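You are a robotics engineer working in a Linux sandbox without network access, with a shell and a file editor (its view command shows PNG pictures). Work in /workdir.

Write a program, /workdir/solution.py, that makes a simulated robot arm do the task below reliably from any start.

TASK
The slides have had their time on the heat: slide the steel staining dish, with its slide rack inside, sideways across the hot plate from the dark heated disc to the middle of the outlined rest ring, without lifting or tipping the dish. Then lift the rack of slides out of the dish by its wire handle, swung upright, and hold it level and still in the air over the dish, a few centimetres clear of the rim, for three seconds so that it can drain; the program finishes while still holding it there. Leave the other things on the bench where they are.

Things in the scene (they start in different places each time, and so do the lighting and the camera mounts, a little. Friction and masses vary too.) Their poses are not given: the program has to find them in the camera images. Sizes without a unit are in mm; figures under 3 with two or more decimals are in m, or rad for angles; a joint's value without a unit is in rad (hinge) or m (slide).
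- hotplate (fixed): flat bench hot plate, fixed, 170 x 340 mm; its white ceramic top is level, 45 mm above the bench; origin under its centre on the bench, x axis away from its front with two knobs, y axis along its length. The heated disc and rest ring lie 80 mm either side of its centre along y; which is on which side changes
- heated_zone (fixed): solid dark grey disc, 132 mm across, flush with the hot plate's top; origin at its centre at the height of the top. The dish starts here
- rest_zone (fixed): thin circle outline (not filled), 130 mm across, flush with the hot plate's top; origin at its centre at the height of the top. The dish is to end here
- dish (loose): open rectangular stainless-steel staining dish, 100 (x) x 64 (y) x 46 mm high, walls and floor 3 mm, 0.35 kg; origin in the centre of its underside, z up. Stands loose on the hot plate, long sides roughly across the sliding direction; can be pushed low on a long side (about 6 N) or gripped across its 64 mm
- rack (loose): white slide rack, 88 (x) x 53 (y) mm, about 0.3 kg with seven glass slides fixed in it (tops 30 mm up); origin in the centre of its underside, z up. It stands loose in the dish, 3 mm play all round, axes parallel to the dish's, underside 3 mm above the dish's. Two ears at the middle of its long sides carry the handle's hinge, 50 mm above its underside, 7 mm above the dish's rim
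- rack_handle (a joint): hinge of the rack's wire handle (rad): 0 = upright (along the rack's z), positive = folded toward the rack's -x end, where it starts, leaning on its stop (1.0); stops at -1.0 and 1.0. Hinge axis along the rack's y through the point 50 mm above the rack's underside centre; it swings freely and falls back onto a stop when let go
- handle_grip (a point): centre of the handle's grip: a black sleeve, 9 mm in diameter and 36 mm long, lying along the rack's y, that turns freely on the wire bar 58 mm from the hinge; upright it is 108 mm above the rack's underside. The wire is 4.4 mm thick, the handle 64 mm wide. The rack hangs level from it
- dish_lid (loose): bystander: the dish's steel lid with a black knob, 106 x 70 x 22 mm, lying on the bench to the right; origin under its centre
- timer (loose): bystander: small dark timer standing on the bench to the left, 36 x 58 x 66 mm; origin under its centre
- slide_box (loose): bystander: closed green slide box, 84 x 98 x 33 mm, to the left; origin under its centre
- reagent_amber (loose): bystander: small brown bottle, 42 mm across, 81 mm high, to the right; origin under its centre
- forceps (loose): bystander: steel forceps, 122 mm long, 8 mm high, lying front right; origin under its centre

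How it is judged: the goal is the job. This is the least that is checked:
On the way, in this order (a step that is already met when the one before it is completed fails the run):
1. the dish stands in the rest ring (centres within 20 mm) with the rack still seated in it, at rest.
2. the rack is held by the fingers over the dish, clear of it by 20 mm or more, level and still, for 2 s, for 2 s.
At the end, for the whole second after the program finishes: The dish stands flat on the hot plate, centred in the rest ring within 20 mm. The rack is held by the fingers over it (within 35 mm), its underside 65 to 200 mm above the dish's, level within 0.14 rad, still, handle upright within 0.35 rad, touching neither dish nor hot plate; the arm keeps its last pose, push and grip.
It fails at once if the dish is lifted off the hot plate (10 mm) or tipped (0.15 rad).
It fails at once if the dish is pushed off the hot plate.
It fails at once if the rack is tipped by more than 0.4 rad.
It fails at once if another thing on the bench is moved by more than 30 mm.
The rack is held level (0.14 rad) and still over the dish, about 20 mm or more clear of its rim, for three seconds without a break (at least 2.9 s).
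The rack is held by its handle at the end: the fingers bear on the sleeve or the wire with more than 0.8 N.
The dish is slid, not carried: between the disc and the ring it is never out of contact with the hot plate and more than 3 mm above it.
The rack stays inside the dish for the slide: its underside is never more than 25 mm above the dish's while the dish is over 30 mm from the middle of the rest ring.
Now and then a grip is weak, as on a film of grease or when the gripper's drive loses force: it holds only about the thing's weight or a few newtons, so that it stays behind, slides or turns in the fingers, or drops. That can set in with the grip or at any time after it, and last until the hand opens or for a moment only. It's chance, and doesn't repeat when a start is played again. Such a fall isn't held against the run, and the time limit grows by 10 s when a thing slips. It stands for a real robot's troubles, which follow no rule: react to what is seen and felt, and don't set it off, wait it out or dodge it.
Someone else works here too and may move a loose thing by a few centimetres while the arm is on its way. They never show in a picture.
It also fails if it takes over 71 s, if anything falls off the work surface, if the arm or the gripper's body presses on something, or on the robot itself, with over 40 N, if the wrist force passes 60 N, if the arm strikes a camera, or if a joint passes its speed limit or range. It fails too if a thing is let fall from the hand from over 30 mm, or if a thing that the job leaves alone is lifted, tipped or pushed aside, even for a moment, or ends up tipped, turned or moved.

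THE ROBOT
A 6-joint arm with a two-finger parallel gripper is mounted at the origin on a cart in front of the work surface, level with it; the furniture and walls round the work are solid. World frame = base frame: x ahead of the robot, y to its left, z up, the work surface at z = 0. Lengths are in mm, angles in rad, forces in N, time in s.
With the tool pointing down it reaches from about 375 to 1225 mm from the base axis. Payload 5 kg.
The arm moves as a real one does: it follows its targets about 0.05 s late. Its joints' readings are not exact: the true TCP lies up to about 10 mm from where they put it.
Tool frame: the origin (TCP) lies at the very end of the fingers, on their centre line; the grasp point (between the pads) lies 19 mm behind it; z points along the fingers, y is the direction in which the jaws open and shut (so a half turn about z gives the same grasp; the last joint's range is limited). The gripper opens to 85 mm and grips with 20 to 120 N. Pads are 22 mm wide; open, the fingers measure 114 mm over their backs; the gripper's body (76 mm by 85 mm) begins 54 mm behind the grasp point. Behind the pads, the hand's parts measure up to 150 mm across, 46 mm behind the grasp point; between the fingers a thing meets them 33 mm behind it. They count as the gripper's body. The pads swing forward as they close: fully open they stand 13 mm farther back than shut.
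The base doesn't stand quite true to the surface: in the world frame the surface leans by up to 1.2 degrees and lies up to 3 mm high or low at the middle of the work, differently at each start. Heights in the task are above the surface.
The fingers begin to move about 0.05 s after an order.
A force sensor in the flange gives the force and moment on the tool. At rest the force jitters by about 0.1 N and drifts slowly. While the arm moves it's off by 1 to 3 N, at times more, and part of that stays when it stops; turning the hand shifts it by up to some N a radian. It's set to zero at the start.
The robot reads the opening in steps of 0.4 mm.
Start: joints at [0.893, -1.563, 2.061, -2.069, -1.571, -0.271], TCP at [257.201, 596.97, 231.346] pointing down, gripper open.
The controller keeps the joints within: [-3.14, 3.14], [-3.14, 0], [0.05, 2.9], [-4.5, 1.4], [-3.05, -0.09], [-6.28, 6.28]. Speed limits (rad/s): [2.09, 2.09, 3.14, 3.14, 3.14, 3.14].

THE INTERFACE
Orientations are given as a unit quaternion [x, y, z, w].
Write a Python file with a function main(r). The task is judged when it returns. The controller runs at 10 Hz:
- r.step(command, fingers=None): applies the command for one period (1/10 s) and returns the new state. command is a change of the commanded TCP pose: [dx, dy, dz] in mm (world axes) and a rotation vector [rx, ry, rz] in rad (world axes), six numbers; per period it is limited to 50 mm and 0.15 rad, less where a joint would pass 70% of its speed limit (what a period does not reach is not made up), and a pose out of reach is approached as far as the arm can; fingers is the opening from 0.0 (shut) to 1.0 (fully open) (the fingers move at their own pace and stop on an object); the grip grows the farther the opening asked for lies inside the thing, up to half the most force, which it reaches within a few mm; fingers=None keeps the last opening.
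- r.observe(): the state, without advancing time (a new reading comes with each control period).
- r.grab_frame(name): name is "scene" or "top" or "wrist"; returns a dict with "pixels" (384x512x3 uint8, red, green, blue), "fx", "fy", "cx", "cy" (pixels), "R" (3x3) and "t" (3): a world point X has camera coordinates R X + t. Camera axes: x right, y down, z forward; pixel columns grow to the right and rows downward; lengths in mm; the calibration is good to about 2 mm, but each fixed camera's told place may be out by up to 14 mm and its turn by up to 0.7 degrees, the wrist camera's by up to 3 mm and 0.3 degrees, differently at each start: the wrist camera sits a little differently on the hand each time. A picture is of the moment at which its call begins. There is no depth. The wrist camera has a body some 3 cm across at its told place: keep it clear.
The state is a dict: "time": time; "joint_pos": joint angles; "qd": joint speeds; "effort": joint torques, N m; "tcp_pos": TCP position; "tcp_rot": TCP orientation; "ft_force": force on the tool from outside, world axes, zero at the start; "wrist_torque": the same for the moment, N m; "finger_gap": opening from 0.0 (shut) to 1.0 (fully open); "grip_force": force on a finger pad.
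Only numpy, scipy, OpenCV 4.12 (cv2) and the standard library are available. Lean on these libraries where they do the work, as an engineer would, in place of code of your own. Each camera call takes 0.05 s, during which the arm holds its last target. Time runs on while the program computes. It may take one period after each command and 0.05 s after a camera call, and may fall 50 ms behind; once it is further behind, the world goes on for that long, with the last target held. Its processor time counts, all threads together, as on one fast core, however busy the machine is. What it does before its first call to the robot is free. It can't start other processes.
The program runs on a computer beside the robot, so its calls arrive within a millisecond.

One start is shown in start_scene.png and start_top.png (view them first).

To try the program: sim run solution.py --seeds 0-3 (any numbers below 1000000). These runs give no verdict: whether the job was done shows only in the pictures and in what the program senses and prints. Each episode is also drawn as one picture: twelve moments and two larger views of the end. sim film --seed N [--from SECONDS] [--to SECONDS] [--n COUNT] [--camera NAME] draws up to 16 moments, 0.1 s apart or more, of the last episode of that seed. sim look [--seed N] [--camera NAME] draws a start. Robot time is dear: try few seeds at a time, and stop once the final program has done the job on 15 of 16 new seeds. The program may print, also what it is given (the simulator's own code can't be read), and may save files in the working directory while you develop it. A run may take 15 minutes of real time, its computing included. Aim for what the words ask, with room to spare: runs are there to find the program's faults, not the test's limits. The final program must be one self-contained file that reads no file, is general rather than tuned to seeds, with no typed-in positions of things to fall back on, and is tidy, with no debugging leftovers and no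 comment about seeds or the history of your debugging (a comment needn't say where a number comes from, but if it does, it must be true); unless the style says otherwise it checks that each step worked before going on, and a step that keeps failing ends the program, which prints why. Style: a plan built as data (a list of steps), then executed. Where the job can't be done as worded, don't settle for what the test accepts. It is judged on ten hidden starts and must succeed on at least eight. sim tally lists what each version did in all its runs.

View /workdir/start_scene.png

View /workdir/start_top.png

```bash
cd /workdir; ls -la; sim --help; sim run --help; sim look --help; sim film --help; nproc; python3 -V
```

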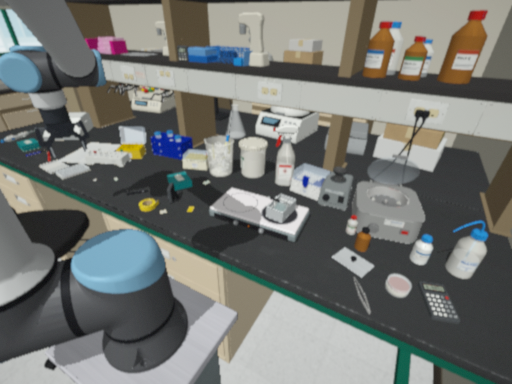

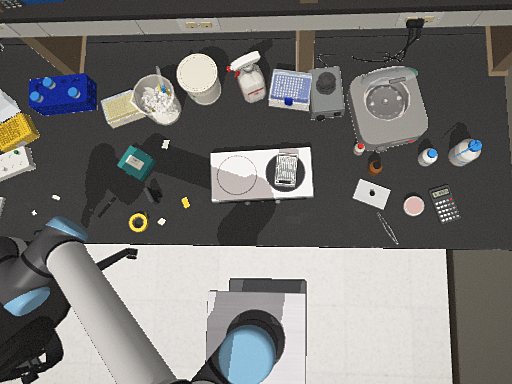

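```text
total 624
drwxr-xr-x  3 agent agent   4096 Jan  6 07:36 .
drwxr-xr-x 23 root  root    4096 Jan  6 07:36 ..
drwxr-xr-x  2 agent agent   4096 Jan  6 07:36 pics
-rw-r--r--  1 agent agent 273615 Jan  1  1970 start_scene.png
-rw-r--r--  1 agent agent 351459 Jan  1  1970 start_top.png
usage: sim [-h] {run,look,film,tally} ...

positional arguments:
  {run,look,film,tally}

options:
  -h, --help            show this help message and exit
usage: sim run [-h] [--seeds SEEDS] [--film] program

positional arguments:
  program

options:
  -h, --help     show this help message and exit
  --seeds SEEDS
  --film
usage: sim look [-h] [--seed SEED] [--camera CAMERA]

options:
  -h, --help       show this help message and exit
  --seed SEED
  --camera CAMERA
usage: sim film [-h] [--seed SEED] [--from START] [--to STOP] [--n N]
                [--camera CAMERA]

options:
  -h, --help       show this help message and exit
  --seed SEED
  --from START
  --to STOP
  --n N
  --camera CAMERA
4
Python 3.13.15
```

```bash
cd /workdir; sim look --seed 1 --camera top; sim look --seed 2 --camera wrist; sim look --seed 3; ls pics; sim tally; python3 -c "import cv2,scipy,numpy;print(cv2.__version__,scipy.__version__,numpy.__version__)"; python3 -c "import matplotlib"
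```

```bash
cd /workdir; python3 -c "
import cv2
i=cv2.imread('start_top.png');print(i.shape)
cv2.imwrite('z.png',cv2.resize(i[120:230,190:340],None,fx=7,fy=7,interpolation=cv2.INTER_CUBIC))"
```

View /workdir/z.png

```text
picture: /workdir/pics/look_1.png
picture: /workdir/pics/look_2.png
picture: /workdir/pics/look_3.png
look_1.png
look_2.png
look_3.png
no runs yet
4.12.0 1.16.1 2.3.5
Traceback (most recent call last):
  File "<string>", line 1, in <module>
    import matplotlib
ModuleNotFoundError: No module named 'matplotlib'
```

```text
(384, 512, 3)
```

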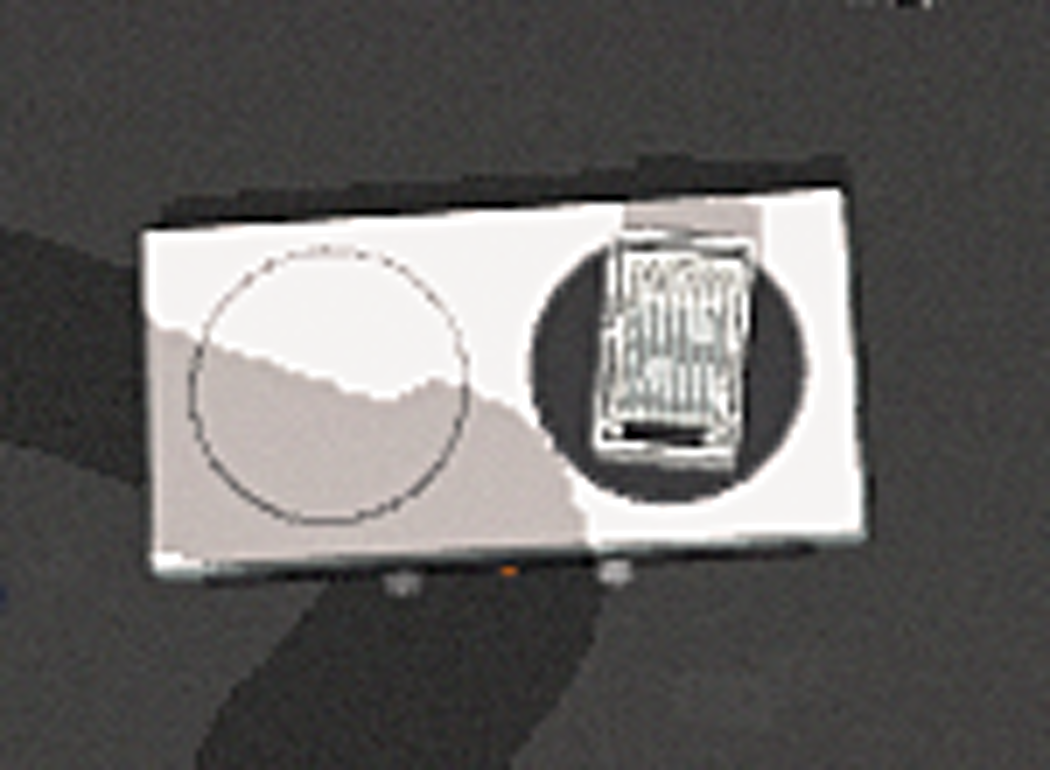

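View /workdir/pics/look_1.png

View /workdir/pics/look_2.png

View /workdir/pics/look_3.png

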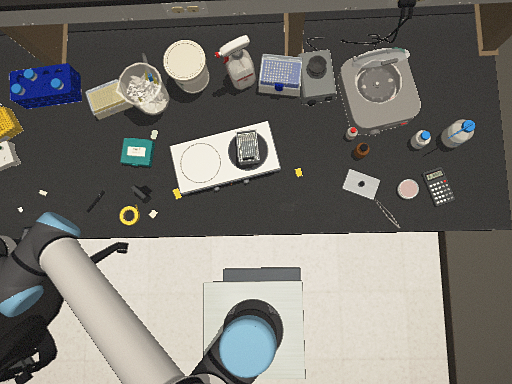

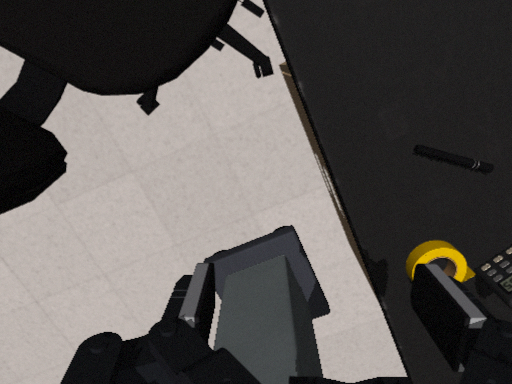

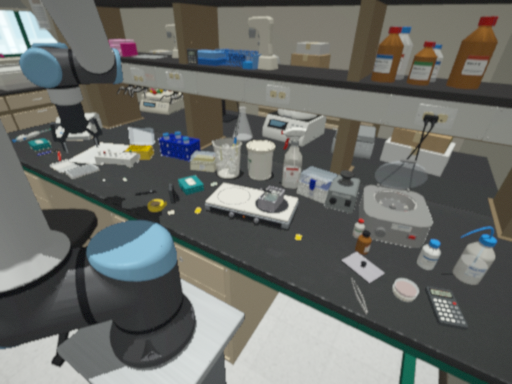

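```bash
cd /workdir; mkdir -p d; cat > probe.py <<'E'
import numpy as np, pickle, time
from scipy.spatial.transform import Rotation as Ro
def main(r):
    np.set_printoptions(precision=3,suppress=True)
    s=r.observe(); print(s)
    R=Ro.from_quat(s['tcp_rot']).as_matrix(); print(R)
    out={'s':s}
    for n in ['top','scene','wrist']:
        f=r.grab_frame(n); out[n]=f
        print(n,f['fx'],f['fy'],f['cx'],f['cy'],f['R'],-np.array(f['R']).T@f['t'])
    f=out['wrist'];C=-np.array(f['R']).T@f['t']
    print('cam in tool',R.T@(C-s['tcp_pos']),R.T@np.array(f['R']).T)
    pickle.dump(out,open('d/start_%d.pkl'%(time.time()*1000%1e9),'wb'))
E
sim run probe.py --seeds 0; ls d pics
```

```text
seed 0: ran (1.45 s)
  peaks (forces smoothed over 0.04 s; joint_speed as a share of its limit): {'wrist_N': 0.02, 'joint_speed': 0.0}
  printed:
    {'time': 0.0, 'joint_pos': array([ 0.893, -1.563,  2.061, -2.069, -1.571, -0.271]), 'qd': array([ 0.001, -0.001, -0.002, -0.001, -0.003, -0.   ]), 'effort': array([ -0.04 , -42.873, -41.002,  -4.081,  -0.022,   0.003]), 'tcp_pos': array([257.2  , 596.966, 231.343]), 'tcp_rot': array([ 0.835,  0.55 ,  0.   , -0.   ]), 'ft_force': array([0., 0., 0.]), 'wrist_torque': array([-0.   , -0.001,  0.001]), 'grip_force': 0.0, 'finger_gap': 1.0001990632318503}
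    [[ 0.396  0.918  0.   ]
     [ 0.918 -0.396  0.   ]
     [ 0.     0.    -1.   ]]
    top 468.90081873991943 468.90081873991943 253.333645191329 180.613965516043 [[-0.003 -0.997 -0.077]
     [-0.986  0.016 -0.166]
     [ 0.167  0.076 -0.983]] [ 250.361 -104.287 1538.306]
    scene 273.12508494378517 273.12508494378517 254.50670020645694 198.160318354135 [[ 0.463 -0.885 -0.044]
     [-0.49  -0.214 -0.845]
     [ 0.738  0.413 -0.533]] [-225.661 -413.731  613.532]
    wrist 346.0483608902649 346.0483608902649 259.89182994069716 191.25440019508136 [[ 0.918 -0.397  0.   ]
     [-0.376 -0.869  0.321]
     [-0.127 -0.294 -0.947]] [269.547 681.285 373.162]
    cam in tool [  82.337  -22.019 -141.813] [[-0.001 -0.947 -0.321]
     [ 1.    -0.001 -0.   ]
     [-0.    -0.321  0.947]]
1 run
d:
start_221061694.pkl

pics:
look_1.png
look_2.png
look_3.png
```

```bash
cd /workdir; cat > probe.py <<'E'
import numpy as np, pickle, time, cv2
from scipy.spatial.transform import Rotation as Ro
def project(f,P):
    c=np.asarray(P)@np.asarray(f['R']).T+f['t']
    return np.stack([f['fx']*c[...,0]/c[...,2]+f['cx'],f['fy']*c[...,1]/c[...,2]+f['cy']],-1)
def coarse(f):
    g=cv2.cvtColor(f['pixels'],cv2.COLOR_RGB2GRAY)
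    best=None;st=4.
    for yaw in np.arange(-.6,.61,.04):
        a,b=np.meshgrid(np.arange(-300,300,st),np.arange(-500,500,st),indexing='ij')
        c,s=np.cos(yaw),np.sin(yaw)
        P=np.stack([600+c*a-s*b,s*a+c*b,45+0*a],-1)
        uv=project(f,P).astype(np.float32)
        im=np.minimum(cv2.remap(g,uv[...,0],uv[...,1],1),160).astype(np.float32)
        x,y=np.meshgrid(np.arange(-100,101,st),np.arange(-188,189,st),indexing='ij')
        for side in(1,-1):
            T=((abs(x)<85)&(abs(y)<170)&(np.hypot(x,y-80*side)>66)).astype(np.float32)
            T[np.hypot(x,y-80*side)<50]=.5
            m=cv2.matchTemplate(im,T,cv2.TM_CCOEFF_NORMED)
            _,v,_,(j,i)=cv2.minMaxLoc(m)
            if best is None or v>best[0]: best=(v,P[i+25,j+47],yaw,side)
    return best
def down(yaw): return Ro.from_euler('z',yaw)*Ro.from_euler('x',np.pi)
def main(r):
    np.set_printoptions(precision=3,suppress=True)
    s=r.observe(); log=[]
    f=r.grab_frame('top'); log.append(('top',s,f))
    v,c,yaw,side=coarse(f); print(v,c,yaw,side)
    cmd=[np.array(s['tcp_pos']),Ro.from_quat(s['tcp_rot'])]
    def go(p,R,T,fi=None):
        n=int(T*10);p0,R0=cmd;w=(R*R0.inv()).as_rotvec();u0=0
        for k in range(1,n+1):
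            u=k/n;u=u*u*(3-2*u)
            r.step(np.r_[(p-p0)*(u-u0),w*(u-u0)],fi);u0=u
        cmd[:]=p,R
        for k in range(4): s=r.step(np.zeros(6),fi)
        print(round(s['time'],1),s['tcp_pos']-p,(Ro.from_quat(s['tcp_rot'])*R.inv()).as_rotvec(),s['ft_force'],s['finger_gap'],s['joint_pos'])
        log.append(('wrist',s,r.grab_frame('wrist')))
    ex=np.array([np.cos(yaw),np.sin(yaw),0]);ey=np.array([-np.sin(yaw),np.cos(yaw),0]);ez=np.array([0,0,1.])
    d=c+80*side*ey
    go(c+ez*200+ex*20,down(yaw),2.5)
    go(d+ez*130,down(yaw),1.2)
    go(d+ez*105+ex*10,down(yaw),.6)
    go(d+ez*120-ex*30,down(yaw+np.pi/2),1.8)
    go(d+ez*115-ex*48,down(yaw+np.pi/2),.6,.45)
    go(d+ez*115-ex*48,down(yaw+np.pi/2),.6,0)
    pickle.dump(log,open('d/p_%d.pkl'%(time.time()*10%1e8),'wb'))
E
sim run probe.py --seeds 0-3; cat > mont.py <<'E'
import pickle,sys,cv2,numpy as np
def mont(ims,cols=3):
    while len(ims)%cols: ims.append(ims[0]*0)
    return np.vstack([np.hstack(ims[i:i+cols]) for i in range(0,len(ims),cols)])
if __name__=='__main__':
  import glob
  for k,p in enumerate(sorted(glob.glob('d/p_*'))):
    L=pickle.load(open(p,'rb'))
    cv2.imwrite('m%d.png'%k,mont([f['pixels'][...,::-1] for n,s,f in L if n=='wrist']))
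E
python3 mont.py
```

```text
seed 0: ran (11.35 s)
  peaks (forces smoothed over 0.04 s; joint_speed as a share of its limit): {'wrist_N': 1.16, 'joint_speed': 0.42}
  printed:
    0.8247177004814148 [544.525 -14.23   45.   ] 0.04000000000000059 -1
    3.0 [-0.001  0.001  0.002] [-0. -0. -0.] [ 4.958 -4.252 -0.423] 1.0001990632318503 [-0.337 -1.727  2.183 -2.027 -1.571 -0.377]
    4.6 [0.    0.007 0.003] [ 0. -0. -0.] [ 5.273 -4.117 -0.338] 1.0001990632318503 [-0.489 -1.67   2.278 -2.178 -1.571 -0.529]
    5.7 [0.    0.007 0.003] [-0. -0. -0.] [ 4.475 -4.488  0.16 ] 1.0001990632318503 [-0.479 -1.621  2.288 -2.238 -1.571 -0.519]
    7.9 [-0.001  0.003  0.003] [ 0. -0. -0.] [-2.338  0.448 -0.557] 1.0001990632318503 [-0.519 -1.713  2.336 -2.193 -1.571 -2.13 ]
    8.9 [-0.003  0.005 -0.003] [ 0.  0. -0.] [-2.964  0.253 -0.038] 0.4498711943793911 [-0.539 -1.741  2.369 -2.198 -1.571 -2.15 ]
    10.0 [0.003 0.006 0.004] [ 0. -0. -0.] [-2.574 -0.106 -0.099] 0.0 [-0.539 -1.741  2.369 -2.198 -1.571 -2.15 ]
seed 1: ran (11.35 s)
  peaks (forces smoothed over 0.04 s; joint_speed as a share of its limit): {'wrist_N': 0.98, 'joint_speed': 0.42}
  printed:
    0.7868602275848389 [538.409 100.233  45.   ] 0.24000000000000077 -1
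    3.0 [ 0.005 -0.006 -0.001] [ 0.  0. -0.] [-3.791  0.288 -0.551] 1.0001990632318503 [-0.126 -1.721  2.179 -2.028 -1.571 -0.366]
    4.6 [ 0.001 -0.003 -0.   ] [0. 0. 0.] [-3.633 -0.16  -0.391] 1.0001990632318503 [-0.277 -1.666  2.275 -2.179 -1.571 -0.517]
    5.7 [ 0.001 -0.004 -0.003] [-0.  0. -0.] [-3.886 -0.03   0.427] 1.0001990632318503 [-0.268 -1.617  2.284 -2.238 -1.571 -0.508]
    7.9 [-0.    -0.003 -0.002] [ 0.  0. -0.] [ 1.676  2.739 -0.057] 1.0001990632318503 [-0.306 -1.709  2.332 -2.194 -1.571 -2.117]
    8.9 [ 0.004 -0.002  0.004] [-0. -0.  0.] [1.861 2.76  0.182] 0.4498711943793911 [-0.326 -1.737  2.366 -2.199 -1.571 -2.137]
    10.0 [ 0.001 -0.002  0.005] [-0. -0.  0.] [1.729 2.776 0.162] 0.0 [-0.326 -1.737  2.366 -2.199 -1.571 -2.137]
seed 2: ran (11.35 s)
  peaks (forces smoothed over 0.04 s; joint_speed as a share of its limit): {'wrist_N': 1.18, 'joint_speed': 0.42}
  printed:
    0.8377994894981384 [548.93  -30.461  45.   ] -0.19999999999999962 -1
    3.0 [ 0.003 -0.002  0.002] [-0.  0. -0.] [-1.838 -1.263  0.317] 1.0001990632318503 [-0.371 -1.718  2.176 -2.029 -1.571 -0.171]
    4.6 [ 0.004  0.001 -0.   ] [0. 0. 0.] [-1.256 -0.762  0.683] 1.0001990632318503 [-0.527 -1.692  2.297 -2.175 -1.571 -0.327]
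    5.7 [ 0.004 -0.001  0.007] [ 0. -0. -0.] [-2.149 -0.825  0.155] 1.0001990632318503 [-0.521 -1.641  2.307 -2.236 -1.571 -0.321]
    7.9 [ 0.004 -0.     0.008] [ 0. -0. -0.] [-0.265 -0.009 -0.59 ] 1.0001990632318503 [-0.547 -1.738  2.355 -2.188 -1.571 -1.918]
    8.9 [0.007 0.003 0.007] [0. 0. 0.] [ 0.548 -0.45  -0.345] 0.4498711943793911 [-0.56  -1.768  2.389 -2.192 -1.571 -1.931]
    10.0 [0.004 0.002 0.003] [0. 0. 0.] [ 0.455 -0.425 -0.182] 0.0 [-0.56  -1.768  2.389 -2.192 -1.571 -1.931]
seed 3: ran (11.35 s)
  peaks (forces smoothed over 0.04 s; joint_speed as a share of its limit): {'wrist_N': 1.08, 'joint_speed': 0.42}
  printed:
    0.8208984136581421 [562.799  54.773  45.   ] 0.1600000000000007 -1
    3.0 [ 0.001 -0.006 -0.001] [-0.  0. -0.] [-0.117 -0.81  -0.721] 1.0001990632318503 [-0.203 -1.689  2.151 -2.033 -1.571 -0.363]
    4.6 [ 0.001 -0.008 -0.002] [-0.  0. -0.] [ 0.151 -1.649 -0.057] 1.0001990632318503 [-0.349 -1.633  2.245 -2.182 -1.571 -0.509]
    5.7 [ 0.004 -0.002 -0.005] [-0.  0. -0.] [ 0.593 -1.092 -0.609] 1.0001990632318503 [-0.34  -1.585  2.254 -2.239 -1.571 -0.5  ]
    7.9 [-0.002 -0.003 -0.001] [ 0.  0. -0.] [-0.502 -0.05  -0.843] 1.0001990632318503 [-0.377 -1.675  2.303 -2.199 -1.571 -2.108]
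    8.9 [ 0.004 -0.008  0.001] [-0. -0. -0.] [-0.824  0.459 -0.81 ] 0.4498711943793911 [-0.395 -1.702  2.337 -2.206 -1.571 -2.126]
    10.0 [ 0.002 -0.002  0.   ] [-0. -0. -0.] [-0.624  0.457 -1.216] 0.0 [-0.395 -1.702  2.337 -2.206 -1.571 -2.126]
seed 0 drawn, picture: /workdir/pics/film_5_0.png
seed 1 drawn, picture: /workdir/pics/film_5_1.png
seed 2 drawn, picture: /workdir/pics/film_5_2.png
seed 3 drawn, picture: /workdir/pics/film_5_3.png
4 run
```

View /workdir/m0.png

View /workdir/m1.png

View /workdir/m2.png

View /workdir/pics/film_5_3.png

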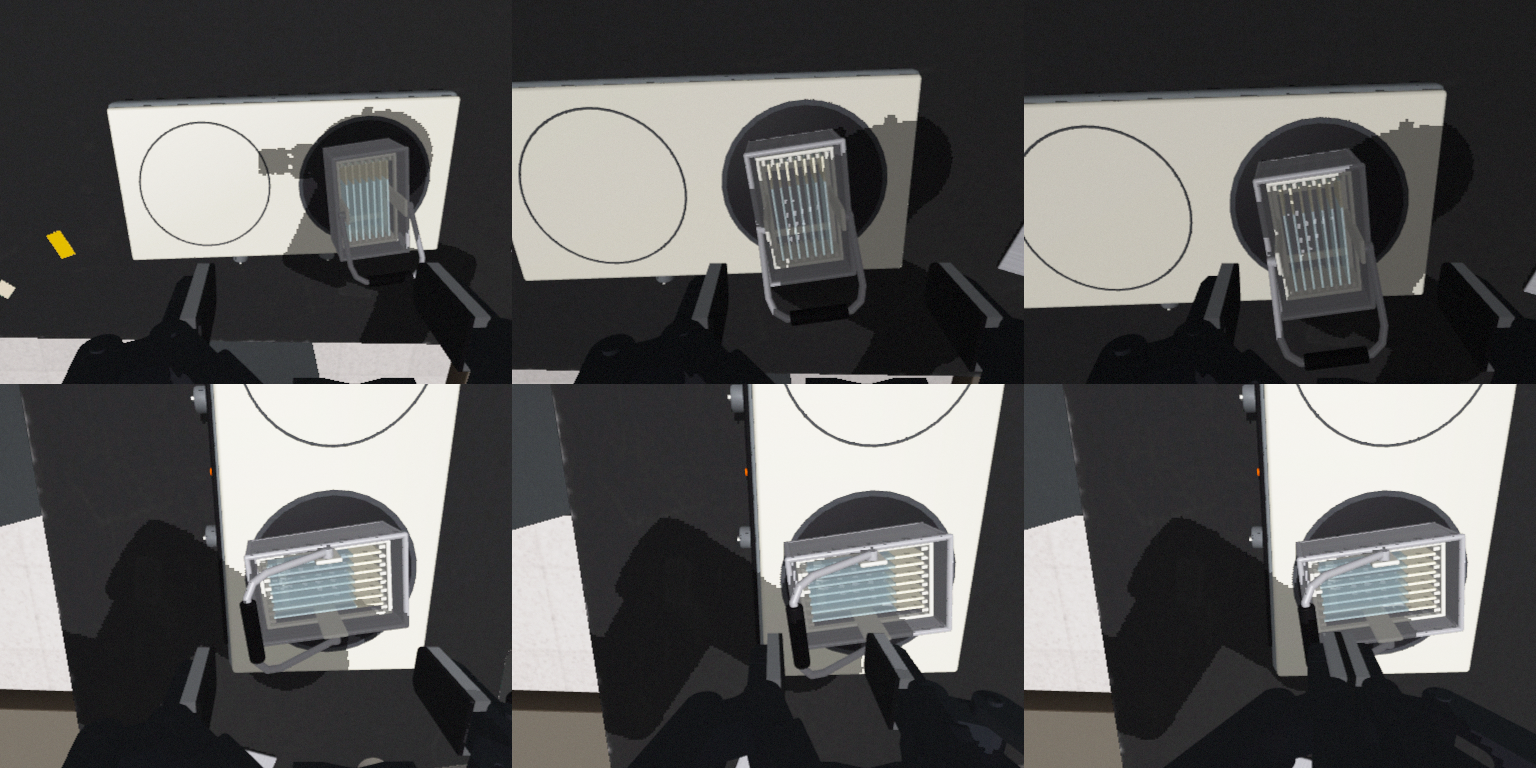

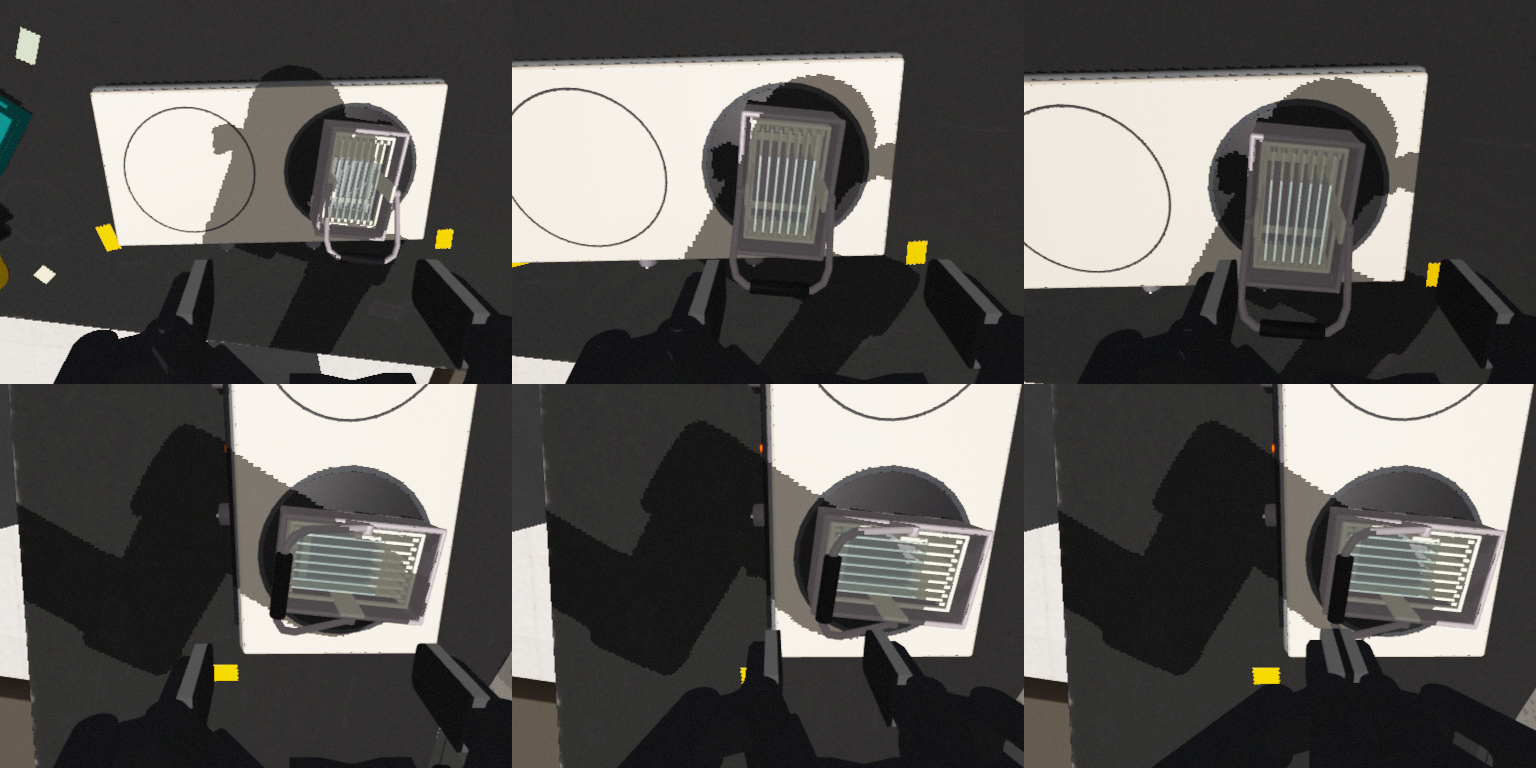

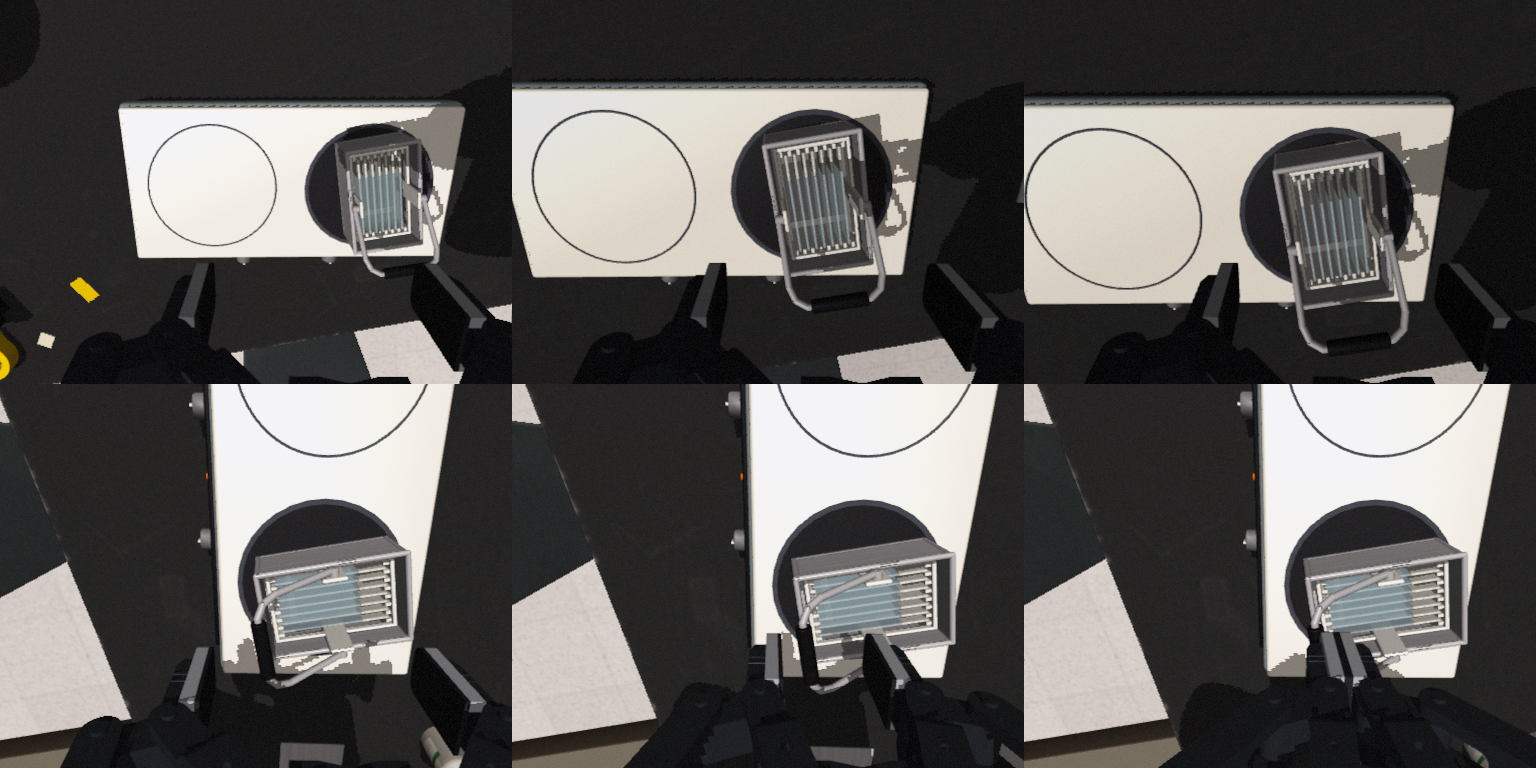

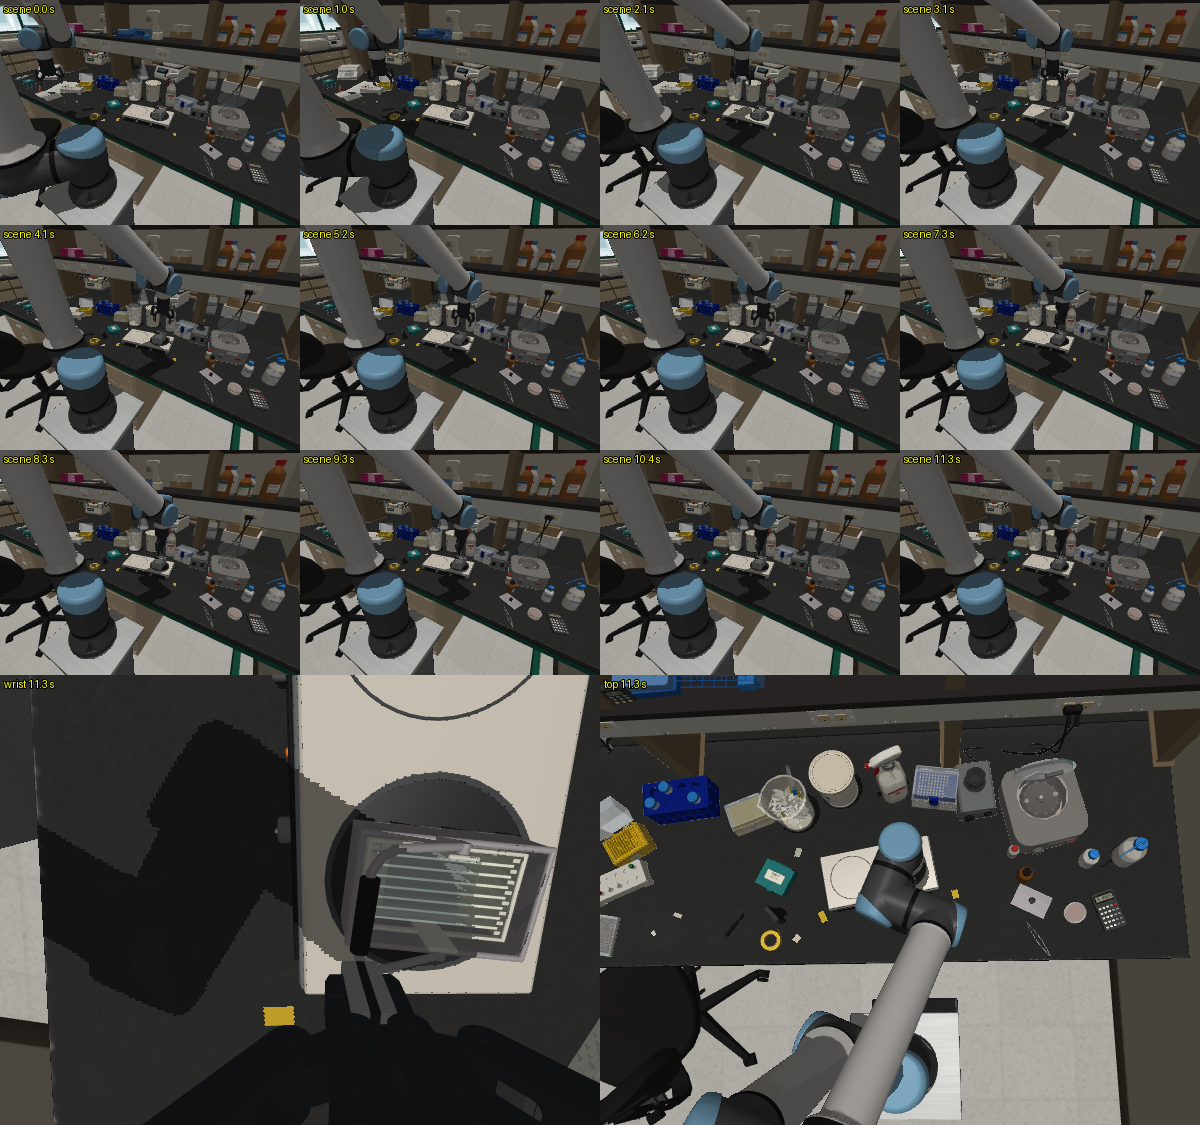

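```bash
cd /workdir; cat > vis.py <<'E'
import numpy as np, cv2
from scipy.optimize import least_squares, minimize
from scipy.spatial.transform import Rotation
from probe import project, coarse
def sample(img,uv):
    sh=uv.shape[:-1]
    uv=uv.reshape(-1,sh[-1],2).astype(np.float32)
    return cv2.remap(img,uv,None,cv2.INTER_LINEAR,borderMode=cv2.BORDER_REPLICATE).reshape(sh+img.shape[2:])
def logim(f):
    return cv2.GaussianBlur(np.log(cv2.cvtColor(f['pixels'],cv2.COLOR_RGB2GRAY).astype(np.float32)+10),(0,0),.7)
def plate_model(side):
    a=np.linspace(0,2*np.pi,72,endpoint=False);u=np.c_[np.cos(a),np.sin(a),0*a]
    P=[u*RR-[0,80*side,0],u*66+[0,80*side,0]];N=[u,u];K=[0*a,0*a+1]
    for ax,(h,l) in enumerate([(85,160),(170,75)]):
        for s in(1,-1):
            t=np.arange(-l,l+1,8.);p=np.zeros((len(t),3));n=p.copy();p[:,ax]=s*h;p[:,1-ax]=t;n[:,ax]=-s
            P.append(p);N.append(n);K.append(0*t+2+ax*2+(s<0))
    return np.vstack(P),np.vstack(N),np.hstack(K)
RR=65
def fit_plate(f,c,yaw,side,dbg=False):
    L=logim(f);P,N,K=plate_model(side)
    x=np.r_[c,0,0,yaw]
    tf=lambda x,P:Rotation.from_rotvec(x[3:]).apply(P)+x[:3]
    for reach in(25,12,5,3):
        uv=project(f,tf(x,P));t=project(f,tf(x,P+np.cross(N,[0,0,1])))-uv
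        n=np.c_[-t[:,1],t[:,0]];n/=np.linalg.norm(n,axis=1)[:,None]
        n*=np.sign(((project(f,tf(x,P+N))-uv)*n).sum(1))[:,None]
        o=np.arange(-reach,reach+.1,.25)
        at=lambda d:sample(L,uv[:,None]+(o+d)[None,:,None]*n[:,None])
        resp=np.where(K[:,None]==0,np.minimum(at(-2.5),at(2.5))-at(0),np.exp(at(.75))/100-np.exp(at(-.75))/100)
        i=resp.argmax(1);ok=(resp.max(1)>.15)&(uv>3).all(1)&(uv<[508,380]).all(1)
        q=uv+o[i][:,None]*n
        res=lambda x:((project(f,tf(x,P))-q)*n).sum(1)
        x=least_squares(lambda x:res(x)[ok],x,loss='cauchy',f_scale=reach/6,x_scale=[1,1,1,.01,.01,.01]).x
    e=res(x)
    if dbg: print('   ',[round(float(np.median(e[ok&(K==k)])),2) if (ok&(K==k)).any() else None for k in range(6)],(abs(e[ok])<1).sum(),len(e))
    return x
if __name__=='__main__':
    import glob,pickle
    np.set_printoptions(precision=3,suppress=True)
    for p in sorted(glob.glob('d/p_*')):
        L=pickle.load(open(p,'rb'));v,c,yaw,side=coarse(L[0][2]);print(p,c,yaw,L[1][2]['fx'],L[1][2]['cx'],L[1][2]['cy'])
        for n,s,f in L[1:5]:
            x=fit_plate(f,c,yaw,side,1);c=x[:3];yaw=x[5];print(x)
        R=Rotation.from_quat(s['tcp_rot']).as_matrix();C=-np.array(f['R']).T@f['t']
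        print('cam',R.T@(C-s['tcp_pos']),(R.T@np.array(f['R']).T).ravel())
E
python3 vis.py; python3 -c "
import pickle,glob,cv2,numpy as np
from mont import mont
ims=[]
for p in sorted(glob.glob('d/p_*')):
  L=pickle.load(open(p,'rb'))
  ims.append(cv2.resize((255*(L[6][2]['pixels'][100:340,210:490,::-1]/255)**.6).astype('uint8'),None,fx=3,fy=3,interpolation=cv2.INTER_CUBIC))
cv2.imwrite('z.png',mont(ims,2))"
```

View /workdir/z.png

```text
d/p_92211523.pkl [544.525 -14.23   45.   ] 0.04000000000000059 346.0483608902649 259.89182994069716 191.25440019508136
    [-1.12, -0.87, -0.1, -3.35, 0.03, 0.04] 123 264
[536.522 -17.412  43.33    0.011  -0.014   0.071]
    [-1.13, -0.35, -0.05, -0.08, 2.5, -3.72] 117 264
[537.763 -17.8    53.437   0.018  -0.152   0.07 ]
    [-0.22, -0.84, -0.22, -0.09, None, 2.14] 93 264
[539.226 -16.486  47.648   0.04   -0.052   0.05 ]
    [0.63, -0.35, -0.15, -0.11, None, 0.55] 95 264
[546.154 -19.405  43.084  -0.002   0.032   0.07 ]
cam [  82.334  -22.015 -141.81 ] [-0.001 -0.947 -0.321  1.    -0.001 -0.    -0.    -0.321  0.947]
d/p_92211524.pkl [562.799  54.773  45.   ] 0.1600000000000007 346.0483608902649 259.89182994069716 191.25440019508136
    [-1.22, -0.93, -0.27, -0.11, 1.3, -0.29] 130 264
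[566.916  67.953  40.604   0.001  -0.094   0.186]
    [-0.25, -0.56, -0.11, -2.88, None, -0.05] 141 264
[569.432  68.799  47.109   0.037  -0.035   0.182]
    [-0.09, -0.46, -0.11, -0.09, None, -0.03] 102 264
[565.444  70.001  40.508  -0.031  -0.036   0.182]
    [0.82, -0.83, -0.07, -0.67, None, 0.05] 83 264
[573.983  68.908  38.162  -0.034  -0.006   0.167]
cam [  82.333  -22.017 -141.809] [-0.001 -0.947 -0.321  1.    -0.001 -0.    -0.    -0.321  0.947]
d/p_92211527.pkl [548.93  -30.461  45.   ] -0.19999999999999962 346.0483608902649 259.89182994069716 191.25440019508136
    [-1.5, -0.94, -0.07, -0.1, 0.79, -0.01] 142 264
[534.405 -37.854  37.999   0.003  -0.078  -0.199]
    [-1.41, -0.88, -0.08, -0.09, 0.0, -1.49] 124 264
[535.627 -36.767  46.911  -0.001  -0.138  -0.2  ]
    [-0.27, -0.3, -0.03, -2.53, None, 0.57] 120 264
[534.949 -36.393  44.018   0.03   -0.066  -0.204]
    [0.78, -1.21, -0.15, -0.85, None, 0.08] 94 264
[544.726 -42.537  35.079  -0.012   0.006  -0.21 ]
cam [  82.335  -22.023 -141.801] [-0.001 -0.947 -0.321  1.    -0.001 -0.    -0.    -0.321  0.947]
d/p_92211533.pkl [538.409 100.233  45.   ] 0.24000000000000077 346.0483608902649 259.89182994069716 191.25440019508136
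    [-1.11, -1.09, -0.09, -0.08, 0.48, 1.19] 136 264
[551.972  81.683  37.025   0.009  -0.063   0.232]
    [-0.72, -0.92, -0.0, 0.01, 0.32, -2.07] 123 264
[551.677  82.058  49.575   0.018  -0.164   0.232]
    [-1.5, 0.74, -0.08, -0.27, 1.01, -1.2] 109 264
[551.181  83.979  45.253   0.023  -0.099   0.231]
    [0.25, -0.35, -0.83, -0.19, None, 0.08] 92 264
[560.005  78.967  35.164  -0.032   0.      0.235]
cam [  82.335  -22.02  -141.81 ] [-0.001 -0.947 -0.321  1.    -0.001 -0.    -0.    -0.321  0.947]
```

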